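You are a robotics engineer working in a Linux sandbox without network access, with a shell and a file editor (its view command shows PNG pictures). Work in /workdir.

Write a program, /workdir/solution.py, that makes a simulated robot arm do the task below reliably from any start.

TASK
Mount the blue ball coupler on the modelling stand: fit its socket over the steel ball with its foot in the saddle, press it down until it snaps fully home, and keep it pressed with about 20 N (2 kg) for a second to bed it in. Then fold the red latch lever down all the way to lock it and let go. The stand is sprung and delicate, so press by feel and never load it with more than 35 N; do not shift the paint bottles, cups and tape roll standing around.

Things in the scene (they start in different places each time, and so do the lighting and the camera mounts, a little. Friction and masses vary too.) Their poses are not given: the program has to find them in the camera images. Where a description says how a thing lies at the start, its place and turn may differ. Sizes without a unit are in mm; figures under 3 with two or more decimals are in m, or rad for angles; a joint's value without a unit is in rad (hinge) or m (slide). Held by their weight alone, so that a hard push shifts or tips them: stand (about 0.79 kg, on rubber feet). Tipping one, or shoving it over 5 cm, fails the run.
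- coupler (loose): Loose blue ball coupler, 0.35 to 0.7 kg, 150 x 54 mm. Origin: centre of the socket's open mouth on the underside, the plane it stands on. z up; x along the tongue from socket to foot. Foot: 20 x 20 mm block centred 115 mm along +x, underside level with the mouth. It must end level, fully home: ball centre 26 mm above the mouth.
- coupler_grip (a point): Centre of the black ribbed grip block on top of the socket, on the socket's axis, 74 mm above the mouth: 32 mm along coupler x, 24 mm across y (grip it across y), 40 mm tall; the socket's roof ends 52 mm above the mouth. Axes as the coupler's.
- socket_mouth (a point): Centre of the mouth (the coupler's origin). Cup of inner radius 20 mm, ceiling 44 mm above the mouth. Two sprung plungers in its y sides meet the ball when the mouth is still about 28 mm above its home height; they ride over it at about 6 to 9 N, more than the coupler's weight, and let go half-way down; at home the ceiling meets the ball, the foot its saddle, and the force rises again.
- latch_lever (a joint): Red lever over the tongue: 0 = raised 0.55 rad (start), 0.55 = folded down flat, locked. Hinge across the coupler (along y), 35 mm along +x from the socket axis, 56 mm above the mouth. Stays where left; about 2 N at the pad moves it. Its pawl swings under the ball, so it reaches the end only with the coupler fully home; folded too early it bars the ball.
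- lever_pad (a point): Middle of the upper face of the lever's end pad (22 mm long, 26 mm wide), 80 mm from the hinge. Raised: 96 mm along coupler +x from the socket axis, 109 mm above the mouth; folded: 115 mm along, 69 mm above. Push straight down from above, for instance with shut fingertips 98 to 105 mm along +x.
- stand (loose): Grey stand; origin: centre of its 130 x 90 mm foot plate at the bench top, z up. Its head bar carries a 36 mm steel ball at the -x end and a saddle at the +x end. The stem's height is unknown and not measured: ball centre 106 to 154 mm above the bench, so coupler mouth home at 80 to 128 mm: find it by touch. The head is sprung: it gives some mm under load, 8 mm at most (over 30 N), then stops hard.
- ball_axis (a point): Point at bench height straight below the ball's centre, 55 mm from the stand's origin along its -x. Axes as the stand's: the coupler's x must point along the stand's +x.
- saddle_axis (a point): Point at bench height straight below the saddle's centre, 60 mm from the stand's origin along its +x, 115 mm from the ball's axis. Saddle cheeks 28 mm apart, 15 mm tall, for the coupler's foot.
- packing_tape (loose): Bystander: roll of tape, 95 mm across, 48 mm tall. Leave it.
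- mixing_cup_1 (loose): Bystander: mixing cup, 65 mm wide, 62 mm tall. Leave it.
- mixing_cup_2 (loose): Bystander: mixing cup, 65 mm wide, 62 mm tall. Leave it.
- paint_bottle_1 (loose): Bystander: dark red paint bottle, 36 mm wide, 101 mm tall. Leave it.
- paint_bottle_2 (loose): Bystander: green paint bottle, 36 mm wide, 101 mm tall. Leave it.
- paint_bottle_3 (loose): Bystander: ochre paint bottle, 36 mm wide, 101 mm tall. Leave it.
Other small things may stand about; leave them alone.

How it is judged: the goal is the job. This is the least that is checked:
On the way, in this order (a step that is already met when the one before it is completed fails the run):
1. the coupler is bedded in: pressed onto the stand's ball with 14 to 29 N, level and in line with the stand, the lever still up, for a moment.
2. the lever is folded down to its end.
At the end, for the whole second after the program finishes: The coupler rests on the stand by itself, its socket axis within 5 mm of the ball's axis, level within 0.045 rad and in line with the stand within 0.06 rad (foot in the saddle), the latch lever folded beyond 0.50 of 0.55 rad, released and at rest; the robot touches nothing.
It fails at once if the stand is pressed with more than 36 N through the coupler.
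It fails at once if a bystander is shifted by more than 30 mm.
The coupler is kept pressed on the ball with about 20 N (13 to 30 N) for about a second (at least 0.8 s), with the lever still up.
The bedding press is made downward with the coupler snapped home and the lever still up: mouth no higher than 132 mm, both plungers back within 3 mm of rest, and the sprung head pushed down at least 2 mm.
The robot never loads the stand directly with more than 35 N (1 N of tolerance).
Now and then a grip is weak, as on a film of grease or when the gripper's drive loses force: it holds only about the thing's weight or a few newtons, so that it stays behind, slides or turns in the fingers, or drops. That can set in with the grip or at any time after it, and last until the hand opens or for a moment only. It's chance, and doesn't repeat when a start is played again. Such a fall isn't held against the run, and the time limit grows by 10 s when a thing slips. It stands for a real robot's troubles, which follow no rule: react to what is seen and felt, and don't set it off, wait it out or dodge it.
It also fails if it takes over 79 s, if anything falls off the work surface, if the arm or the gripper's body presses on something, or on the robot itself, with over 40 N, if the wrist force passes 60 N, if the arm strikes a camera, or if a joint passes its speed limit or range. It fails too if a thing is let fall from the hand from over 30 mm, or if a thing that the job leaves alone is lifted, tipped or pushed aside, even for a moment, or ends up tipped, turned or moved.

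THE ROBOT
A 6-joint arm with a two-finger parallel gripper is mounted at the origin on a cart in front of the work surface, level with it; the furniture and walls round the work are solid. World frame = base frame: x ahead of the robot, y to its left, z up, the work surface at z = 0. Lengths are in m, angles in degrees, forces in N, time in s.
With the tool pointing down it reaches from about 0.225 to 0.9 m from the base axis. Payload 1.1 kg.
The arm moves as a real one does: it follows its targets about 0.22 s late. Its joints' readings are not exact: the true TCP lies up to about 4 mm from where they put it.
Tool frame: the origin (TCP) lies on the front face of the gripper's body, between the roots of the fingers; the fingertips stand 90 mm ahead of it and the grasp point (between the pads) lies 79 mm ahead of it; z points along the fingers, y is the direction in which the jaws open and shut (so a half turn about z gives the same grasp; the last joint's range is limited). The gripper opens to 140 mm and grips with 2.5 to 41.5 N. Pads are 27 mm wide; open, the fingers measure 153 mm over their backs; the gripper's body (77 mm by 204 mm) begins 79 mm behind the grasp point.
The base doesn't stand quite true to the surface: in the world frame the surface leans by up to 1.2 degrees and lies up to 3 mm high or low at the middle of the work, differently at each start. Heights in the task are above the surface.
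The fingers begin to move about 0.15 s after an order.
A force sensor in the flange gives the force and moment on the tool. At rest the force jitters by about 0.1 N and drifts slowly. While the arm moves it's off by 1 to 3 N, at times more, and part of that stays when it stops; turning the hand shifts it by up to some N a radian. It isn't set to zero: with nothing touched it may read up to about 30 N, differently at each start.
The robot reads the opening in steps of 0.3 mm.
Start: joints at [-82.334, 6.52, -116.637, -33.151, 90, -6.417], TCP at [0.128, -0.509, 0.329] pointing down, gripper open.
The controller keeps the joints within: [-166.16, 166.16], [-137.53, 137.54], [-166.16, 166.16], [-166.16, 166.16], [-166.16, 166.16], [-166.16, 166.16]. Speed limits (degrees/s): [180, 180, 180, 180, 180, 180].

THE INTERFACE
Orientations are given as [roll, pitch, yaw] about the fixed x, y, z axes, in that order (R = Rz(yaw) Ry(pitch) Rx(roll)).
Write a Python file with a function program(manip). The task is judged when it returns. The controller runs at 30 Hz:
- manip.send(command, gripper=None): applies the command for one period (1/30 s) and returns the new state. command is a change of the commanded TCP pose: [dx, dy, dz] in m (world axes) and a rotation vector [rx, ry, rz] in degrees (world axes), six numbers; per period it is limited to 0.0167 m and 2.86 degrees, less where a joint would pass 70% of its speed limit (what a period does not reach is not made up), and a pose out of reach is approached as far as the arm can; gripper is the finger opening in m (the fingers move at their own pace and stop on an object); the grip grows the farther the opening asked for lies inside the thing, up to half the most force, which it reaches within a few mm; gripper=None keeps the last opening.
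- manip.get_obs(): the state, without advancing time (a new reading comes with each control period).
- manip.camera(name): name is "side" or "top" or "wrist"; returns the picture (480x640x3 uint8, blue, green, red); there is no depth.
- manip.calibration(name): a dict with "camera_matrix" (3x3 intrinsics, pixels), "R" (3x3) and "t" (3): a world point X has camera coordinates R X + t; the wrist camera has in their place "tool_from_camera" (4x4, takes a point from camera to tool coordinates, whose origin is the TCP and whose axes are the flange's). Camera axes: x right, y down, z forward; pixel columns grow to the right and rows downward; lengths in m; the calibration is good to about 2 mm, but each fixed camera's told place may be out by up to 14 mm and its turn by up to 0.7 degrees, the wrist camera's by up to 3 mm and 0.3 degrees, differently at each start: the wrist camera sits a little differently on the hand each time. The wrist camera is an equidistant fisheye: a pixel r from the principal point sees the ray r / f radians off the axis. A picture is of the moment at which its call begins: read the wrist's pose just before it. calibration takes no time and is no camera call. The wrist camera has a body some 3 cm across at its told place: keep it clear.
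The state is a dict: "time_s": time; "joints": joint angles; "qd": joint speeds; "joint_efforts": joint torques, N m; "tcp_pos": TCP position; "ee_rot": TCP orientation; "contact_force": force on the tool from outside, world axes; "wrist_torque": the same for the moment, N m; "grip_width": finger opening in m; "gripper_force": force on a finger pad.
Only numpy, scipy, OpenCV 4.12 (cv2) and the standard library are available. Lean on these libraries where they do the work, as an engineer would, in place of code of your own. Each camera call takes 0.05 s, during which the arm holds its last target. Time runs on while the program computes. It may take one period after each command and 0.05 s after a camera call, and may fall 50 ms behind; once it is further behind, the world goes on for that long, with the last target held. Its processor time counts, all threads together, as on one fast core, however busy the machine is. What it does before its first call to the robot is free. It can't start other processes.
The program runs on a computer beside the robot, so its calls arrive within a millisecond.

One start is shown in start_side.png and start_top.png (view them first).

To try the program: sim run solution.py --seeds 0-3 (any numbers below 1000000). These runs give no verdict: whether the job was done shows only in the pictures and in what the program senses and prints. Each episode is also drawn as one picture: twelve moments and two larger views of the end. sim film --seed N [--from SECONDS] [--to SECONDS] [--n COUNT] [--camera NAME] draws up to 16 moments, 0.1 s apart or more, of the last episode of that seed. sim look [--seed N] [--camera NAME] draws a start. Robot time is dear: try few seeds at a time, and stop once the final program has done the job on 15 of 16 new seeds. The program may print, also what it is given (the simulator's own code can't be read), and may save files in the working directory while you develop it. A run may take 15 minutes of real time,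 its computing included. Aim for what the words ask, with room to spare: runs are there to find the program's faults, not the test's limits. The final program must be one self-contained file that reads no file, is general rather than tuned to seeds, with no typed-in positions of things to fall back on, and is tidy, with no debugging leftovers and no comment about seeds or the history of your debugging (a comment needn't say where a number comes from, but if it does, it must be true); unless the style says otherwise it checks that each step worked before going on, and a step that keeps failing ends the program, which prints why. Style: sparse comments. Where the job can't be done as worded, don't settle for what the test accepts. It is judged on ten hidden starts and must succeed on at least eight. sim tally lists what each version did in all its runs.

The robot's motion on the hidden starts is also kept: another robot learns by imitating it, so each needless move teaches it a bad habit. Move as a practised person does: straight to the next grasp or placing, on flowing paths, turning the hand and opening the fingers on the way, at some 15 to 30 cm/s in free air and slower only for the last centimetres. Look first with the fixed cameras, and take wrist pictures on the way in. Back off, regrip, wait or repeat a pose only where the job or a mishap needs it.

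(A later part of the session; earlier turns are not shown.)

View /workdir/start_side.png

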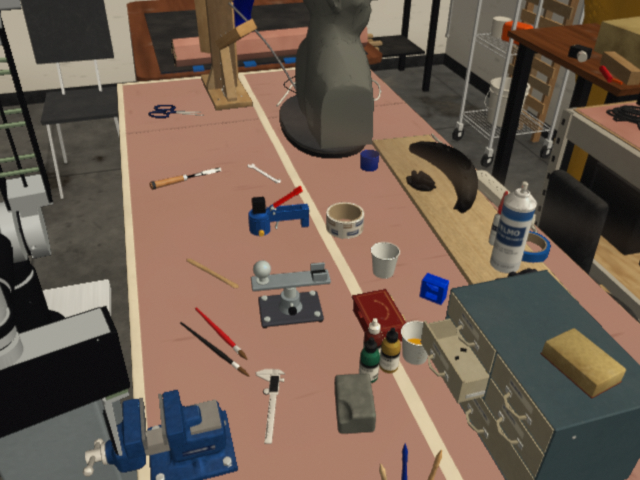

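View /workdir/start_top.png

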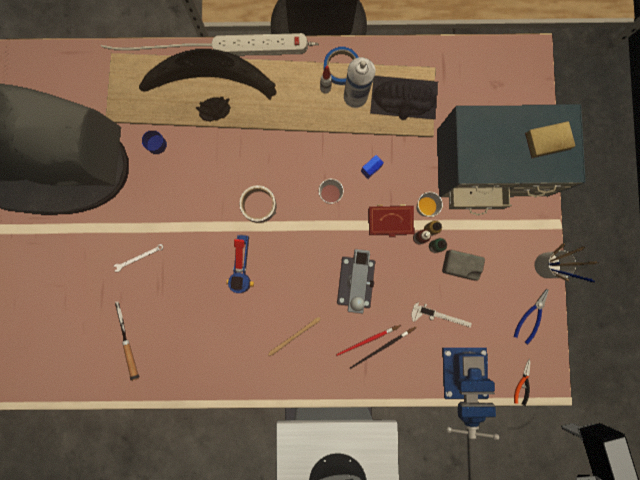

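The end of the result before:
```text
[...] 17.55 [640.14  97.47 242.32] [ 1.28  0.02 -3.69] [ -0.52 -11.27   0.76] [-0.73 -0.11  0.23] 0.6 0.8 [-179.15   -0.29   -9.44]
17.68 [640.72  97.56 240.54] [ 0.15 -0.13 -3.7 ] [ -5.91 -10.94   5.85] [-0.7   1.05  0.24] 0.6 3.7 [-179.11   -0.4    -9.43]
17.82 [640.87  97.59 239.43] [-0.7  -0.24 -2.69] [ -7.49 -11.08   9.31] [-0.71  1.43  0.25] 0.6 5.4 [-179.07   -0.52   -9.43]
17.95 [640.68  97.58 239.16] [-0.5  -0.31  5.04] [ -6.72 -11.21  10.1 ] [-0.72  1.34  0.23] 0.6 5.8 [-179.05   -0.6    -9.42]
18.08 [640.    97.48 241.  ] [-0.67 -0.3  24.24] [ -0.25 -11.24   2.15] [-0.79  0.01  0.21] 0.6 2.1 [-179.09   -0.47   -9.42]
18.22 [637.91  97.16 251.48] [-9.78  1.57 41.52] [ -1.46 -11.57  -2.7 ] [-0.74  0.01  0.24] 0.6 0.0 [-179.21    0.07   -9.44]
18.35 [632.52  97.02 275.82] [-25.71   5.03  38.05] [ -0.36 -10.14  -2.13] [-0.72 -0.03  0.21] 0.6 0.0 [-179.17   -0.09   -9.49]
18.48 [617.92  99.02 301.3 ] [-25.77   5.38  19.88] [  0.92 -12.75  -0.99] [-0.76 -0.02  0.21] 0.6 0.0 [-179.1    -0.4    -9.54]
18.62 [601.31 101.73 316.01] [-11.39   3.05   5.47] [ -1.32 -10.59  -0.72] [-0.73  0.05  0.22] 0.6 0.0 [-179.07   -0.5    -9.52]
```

```bash
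cd /workdir; cat > idn.py <<'E'
import sys,glob,pickle,numpy as np,os
from scipy.spatial.transform import Rotation as Ro
import cv2
np.set_printoptions(precision=3,suppress=True,linewidth=200)
for f in sorted(glob.glob('d/run_*')):
    R=pickle.load(open(f,'rb'));p=R['o0']['tcp_pos'].copy();Q=Ro.from_euler('xyz',R['o0']['ee_rot'],degrees=True)
    rows=[]
    for o,c,g in R['log']:
        p=p+c[:3];Q=Ro.from_rotvec(c[3:],degrees=True)*Q;M=Ro.from_euler('xyz',o['ee_rot'],degrees=True)
        r=o['tcp_pos']*[1,1,0];r/=np.linalg.norm(r);t=np.cross([0,0,1],r);e=(Q*M.inv()).as_rotvec(degrees=True);d=(p-o['tcp_pos'])*1e3
        rows.append([o['time_s'],d@r,d[2],e@t,o['contact_force']@r,o['contact_force'][2],*o['joints'][1:4],*o['joint_efforts'][1:4],*o['qd'][1:4]])
    A=np.array(rows);ts=[e[0] for e in R['ev'] if e[1]=='stand2'][0]
    print(f);print(A[(A[:,0]>ts+1)&(A[:,0]<ts+5.6)][::4])
E
python3 idn.py
```

```text
d/run_218363673.pkl
[[   8.817   -0.588  -16.838    0.215   -4.25   -15.971   16.087 -107.278  -33.729  -14.722   11.17    -3.419    4.992   -5.847  -10.775]
 [   8.95    -0.071  -11.111    0.054   -5.258  -16.164   16.897 -108.077  -35.174  -18.52    11.914   -3.518    6.298   -5.538  -10.168]
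 [   9.083    0.231   -3.371   -0.09    -4.809  -16.241   17.531 -108.623  -36.209  -20.993   12.362   -3.52     2.519   -2.116   -4.25 ]
 [   9.217   -0.118   -5.247    0.057   -4.208  -15.422   17.715 -108.777  -36.696  -16.93    11.072   -3.435    1.183   -0.922   -3.932]
 [   9.35    -0.173   -4.539    0.102   -3.288  -15.932   17.95  -108.982  -37.18   -17.922   11.319   -3.461    1.944   -1.865   -3.097]
 [   9.483   -0.006   -4.717    0.056   -3.86   -15.236   18.189 -109.182  -37.573  -17.752   11.23    -3.477    1.49    -0.971   -3.268]
 [   9.617   -0.526   -4.823    0.21    -5.73   -10.329   18.383 -109.298  -38.038  -15.004    9.754   -3.182    1.317   -0.843   -3.36 ]
 [   9.75    -1.128   -4.002    0.361   -5.306   -8.266   18.554 -109.381  -38.444  -13.951    8.293   -2.535    1.06    -0.537   -2.018]
 [   9.883   -1.339   -3.602    0.403   -3.758   -7.286   18.659 -109.436  -38.646  -13.       7.153   -2.027    0.601   -0.393   -1.093]
 [  10.017   -1.143   -3.119    0.34    -2.924   -8.004   18.746 -109.51   -38.745  -13.173    6.666   -1.736    0.693   -0.772   -0.484]
 [  10.15    -0.247   -2.825    0.105   -2.116   -9.604   18.854 -109.657  -38.763  -13.997    7.58    -2.147    0.917   -1.385   -0.44 ]
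 [  10.283    0.642   -2.874   -0.109   -3.329  -11.134   19.012 -109.85   -38.896  -14.836    8.823   -2.705    1.459   -1.468   -1.657]
 [  10.417    1.066   -3.085   -0.22    -4.482  -12.299   19.243 -110.047  -39.211  -16.089    9.932   -3.181    1.887   -1.401   -2.951]
 [  10.55     1.115   -3.552   -0.239   -4.452  -14.222   19.523 -110.237  -39.663  -17.185   10.693   -3.486    2.172   -1.509   -3.637]
 [  10.683    1.087   -3.839   -0.239   -4.01   -15.935   19.838 -110.439  -40.18   -18.525   11.526   -3.782    2.339   -1.543   -4.049]
 [  10.817    1.007   -4.281   -0.22    -4.868  -17.72    20.172 -110.644  -40.738  -19.463   12.121   -4.031    2.563   -1.441   -4.445]
 [  10.95     0.73    -4.906   -0.144   -3.734  -18.93    20.518 -110.839  -41.352  -19.968   12.188   -4.001    2.763   -1.186   -5.112]
 [  11.083   -0.59    -5.684    0.188   -5.256  -14.224   20.82  -110.908  -42.068  -17.257    9.991   -3.27     2.157   -0.81    -4.583]
 [  11.217   -0.967   -4.326    0.296   -9.789   -7.78    21.034 -111.034  -42.516  -13.972    9.234   -3.226    1.075   -0.829   -2.399]
 [  11.35    -1.344   -3.263    0.352  -11.574   -4.044   21.122 -111.117  -42.742  -12.339    8.83    -3.222    0.259   -0.353   -0.95 ]
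 [  11.483   -1.744   -2.937    0.393  -11.29    -3.744   21.125 -111.163  -42.833  -13.214    8.524   -3.143   -0.058   -0.276   -0.476]
 [  11.617   -2.085   -2.786    0.414  -10.697   -3.338   21.124 -111.197  -42.887  -15.277    8.044   -2.934    0.071   -0.197   -0.393]
 [  11.75    -2.322   -2.807    0.445   -9.156   -3.537   21.104 -111.235  -42.935  -15.52     7.701   -2.761   -0.211   -0.28    -0.437]
 [  11.883   -2.404   -3.081    0.485   -7.946   -4.54    21.068 -111.276  -42.981  -15.783    7.424   -2.589   -0.176   -0.395   -0.446]
 [  12.017   -2.432   -3.269    0.519   -6.734   -5.151   21.045 -111.311  -43.027  -15.957    7.221   -2.452   -0.164   -0.314   -0.189]
 [  12.15    -2.451   -3.348    0.544   -6.285   -5.096   21.033 -111.337  -43.066  -16.007    7.053   -2.345   -0.119   -0.034   -0.287]
 [  12.283   -2.468   -3.384    0.561   -6.133   -5.253   21.026 -111.354  -43.093  -16.048    6.952   -2.303   -0.053   -0.065   -0.058]
 [  12.417   -2.48    -3.422    0.572   -6.174   -5.529   21.021 -111.365  -43.11   -16.049    6.891   -2.27    -0.078   -0.154   -0.076]
 [  12.55    -2.501   -3.427    0.58    -5.788   -5.112   21.017 -111.373  -43.122  -16.086    6.827   -2.251    0.007   -0.173   -0.036]
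 [  12.683   -2.503   -3.425    0.586   -5.592   -5.481   21.013 -111.379  -43.13   -16.105    6.811   -2.216   -0.082    0.027   -0.143]
 [  12.817   -2.513   -3.459    0.589   -5.531   -5.671   21.01  -111.382  -43.133  -16.123    6.79    -2.207   -0.056    0.1      0.131]
 [  12.95    -2.517   -3.469    0.592   -5.671   -5.575   21.008 -111.385  -43.137  -16.163    6.768   -2.203   -0.041    0.051   -0.064]
 [  13.083   -2.519   -3.47     0.595   -5.393   -5.267   21.007 -111.387  -43.141  -16.152    6.748   -2.184   -0.033    0.058   -0.106]
 [  13.217   -2.515   -3.484    0.596   -5.38    -5.412   21.006 -111.388  -43.141  -16.176    6.739   -2.177   -0.051    0.018   -0.088]
 [  13.35    -2.514   -3.468    0.596   -5.321   -5.332   21.005 -111.388  -43.142  -16.201    6.736   -2.176   -0.053    0.006    0.122]]
d/run_218500303.pkl
[[  10.95    -0.036   -6.876    0.052   -2.689   -6.05    14.546 -118.801  -43.612  -16.115   10.49    -3.446    3.478   -2.081   -6.179]
 [  11.083   -0.201   -6.617    0.119   -2.389   -5.847   14.977 -119.063  -44.351  -15.591   10.25    -3.44     3.096   -1.929   -5.08 ]
 [  11.217   -0.765   -6.921    0.225   -5.058   -0.6     15.36  -119.267  -45.016  -13.199    9.068   -3.216    2.51    -0.992   -4.733]
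 [  11.35    -3.126   -7.459    0.552   -2.9      2.355   15.685 -119.391  -45.721  -11.661    6.488   -2.146    2.172   -1.015   -5.008]
 [  11.483   -3.517   -6.697    0.677   -0.609    1.144   15.931 -119.648  -46.226  -11.474    5.512   -1.498    1.895   -2.49    -2.925]
 [  11.617    0.163   -4.176    0.197    0.168   -2.59    16.178 -120.078  -46.338  -13.394    8.272   -2.54     2.109   -2.832   -1.948]
 [  11.75     0.85    -4.721    0.131   -2.039   -1.067   16.46  -120.157  -46.659  -11.728    6.553   -2.092    2.676   -0.195   -2.019]
 [  11.883    1.296   -4.24    -0.042   -0.747   -2.398   16.869 -120.229  -47.027  -13.794    7.201   -2.271    3.25    -0.777   -3.436]
 [  12.017    2.154   -3.969   -0.206   -0.4     -4.447   17.294 -120.332  -47.479  -14.75     8.034   -2.628    3.352   -0.876   -3.612]
 [  12.15     3.029   -3.735   -0.396   -1.824   -6.713   17.767 -120.444  -47.984  -16.281    9.512   -3.309    3.723   -0.847   -4.082]
 [  12.283    2.646   -4.337   -0.397   -4.556   -4.087   18.262 -120.514  -48.675  -15.163   10.161   -3.275    3.422    0.146   -7.028]
 [  12.417   -0.377   -5.509   -0.094   -8.16     2.409   18.697 -120.512  -49.463  -12.904    8.629   -3.351    2.992   -0.086   -5.432]
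 [  12.55    -3.343   -5.46     0.203  -12.543    9.415   18.987 -120.68   -50.182  -10.253    7.838   -3.135    1.193   -1.928   -5.021]
 [  12.683   -5.576   -5.449    0.609  -10.524   11.951   19.043 -120.965  -50.823   -9.597    5.976   -2.295    0.152   -2.194   -4.283]
 [  12.817   -6.433   -5.647    1.019   -5.428   11.938   19.008 -121.213  -51.264  -11.617    3.679   -1.208   -0.811   -1.471   -2.306]
 [  12.95    -6.212   -6.806    1.386   -0.687    9.056   18.892 -121.346  -51.414  -11.317    2.065   -0.357   -0.556   -0.357   -0.049]
 [  13.083   -5.844   -8.053    1.657    1.05     8.585   18.853 -121.365  -51.407  -11.019    1.911    0.728    0.021    0.037    0.922]
 [  13.217   -5.651   -8.911    1.787    1.624    8.853   18.851 -121.342  -51.262   -7.402    2.402    1.214   -0.111    0.565    1.132]
 [  13.35    -5.885   -9.781    1.886    2.549    9.494   18.894 -121.23   -51.074   -6.778    1.737    1.42     0.52     0.989    1.395]
 [  13.483   -6.378  -10.103    1.928    1.097   11.243   18.981 -121.116  -50.902   -5.949    1.413    1.58     0.577    0.752    1.165]
 [  13.617   -6.993  -10.094    1.942    0.189   13.136   19.047 -121.034  -50.752   -5.225    1.163    1.7      0.274    0.446    1.005]
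 [  13.75    -7.37   -10.041    1.964    0.752   13.923   19.069 -120.986  -50.632   -4.805    0.75     1.87    -0.13     0.24     0.922]
 [  13.883   -7.36   -10.066    1.984    1.413   14.067   19.069 -120.949  -50.522   -5.125    0.397    2.049   -0.141    0.422    0.822]
 [  14.017   -7.192  -10.131    1.983    1.968   14.298   19.069 -120.901  -50.399   -4.918    0.24     2.104   -0.012    0.28     1.09 ]
 [  14.15    -6.98   -10.223    1.961    1.677   14.076   19.071 -120.846  -50.271   -4.422    0.346    2.066    0.106    0.392    0.883]
 [  14.283   -6.956  -10.122    1.916    1.178   14.043   19.095 -120.787  -50.158   -4.471    0.463    1.99     0.357    0.415    0.871]
 [  14.417   -6.92    -9.99     1.867    0.477   14.953   19.117 -120.742  -50.073   -4.303    0.625    1.903    0.091    0.2      0.75 ]
 [  14.55    -7.001   -9.803    1.826   -0.002   15.359   19.129 -120.714  -50.018   -4.279    0.766    1.841   -0.008    0.165    0.292]
 [  14.733   -7.039   -9.685    1.803   -0.102   14.964   19.13  -120.699  -49.988   -4.813    0.771    1.854   -0.024    0.033    0.097]
 [  14.867   -5.977   -7.382    1.437   -0.187   15.283   19.13  -120.694  -49.978   -5.322    0.82     1.836   -0.009    0.07     0.094]
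 [  15.      -2.705   -0.377    0.327   -1.313   14.213   19.117 -120.683  -49.969  -10.118    1.955    1.062   -0.709    0.113    0.119]
 [  15.133   -1.53     0.248    0.119   -2.51     7.58    18.922 -120.697  -49.943  -12.335    5.088   -0.946   -1.602   -0.163    0.303]
 [  15.267   -1.387   -0.949    0.231   -3.13    -1.364   18.779 -120.719  -49.942  -14.977    6.564   -2.105    0.126   -0.97     0.706]
 [  15.4     -0.661    0.93     0.121   -2.895   -2.066   18.779 -120.816  -49.939  -16.939    7.485   -1.981   -0.255   -0.46     0.101]]
```

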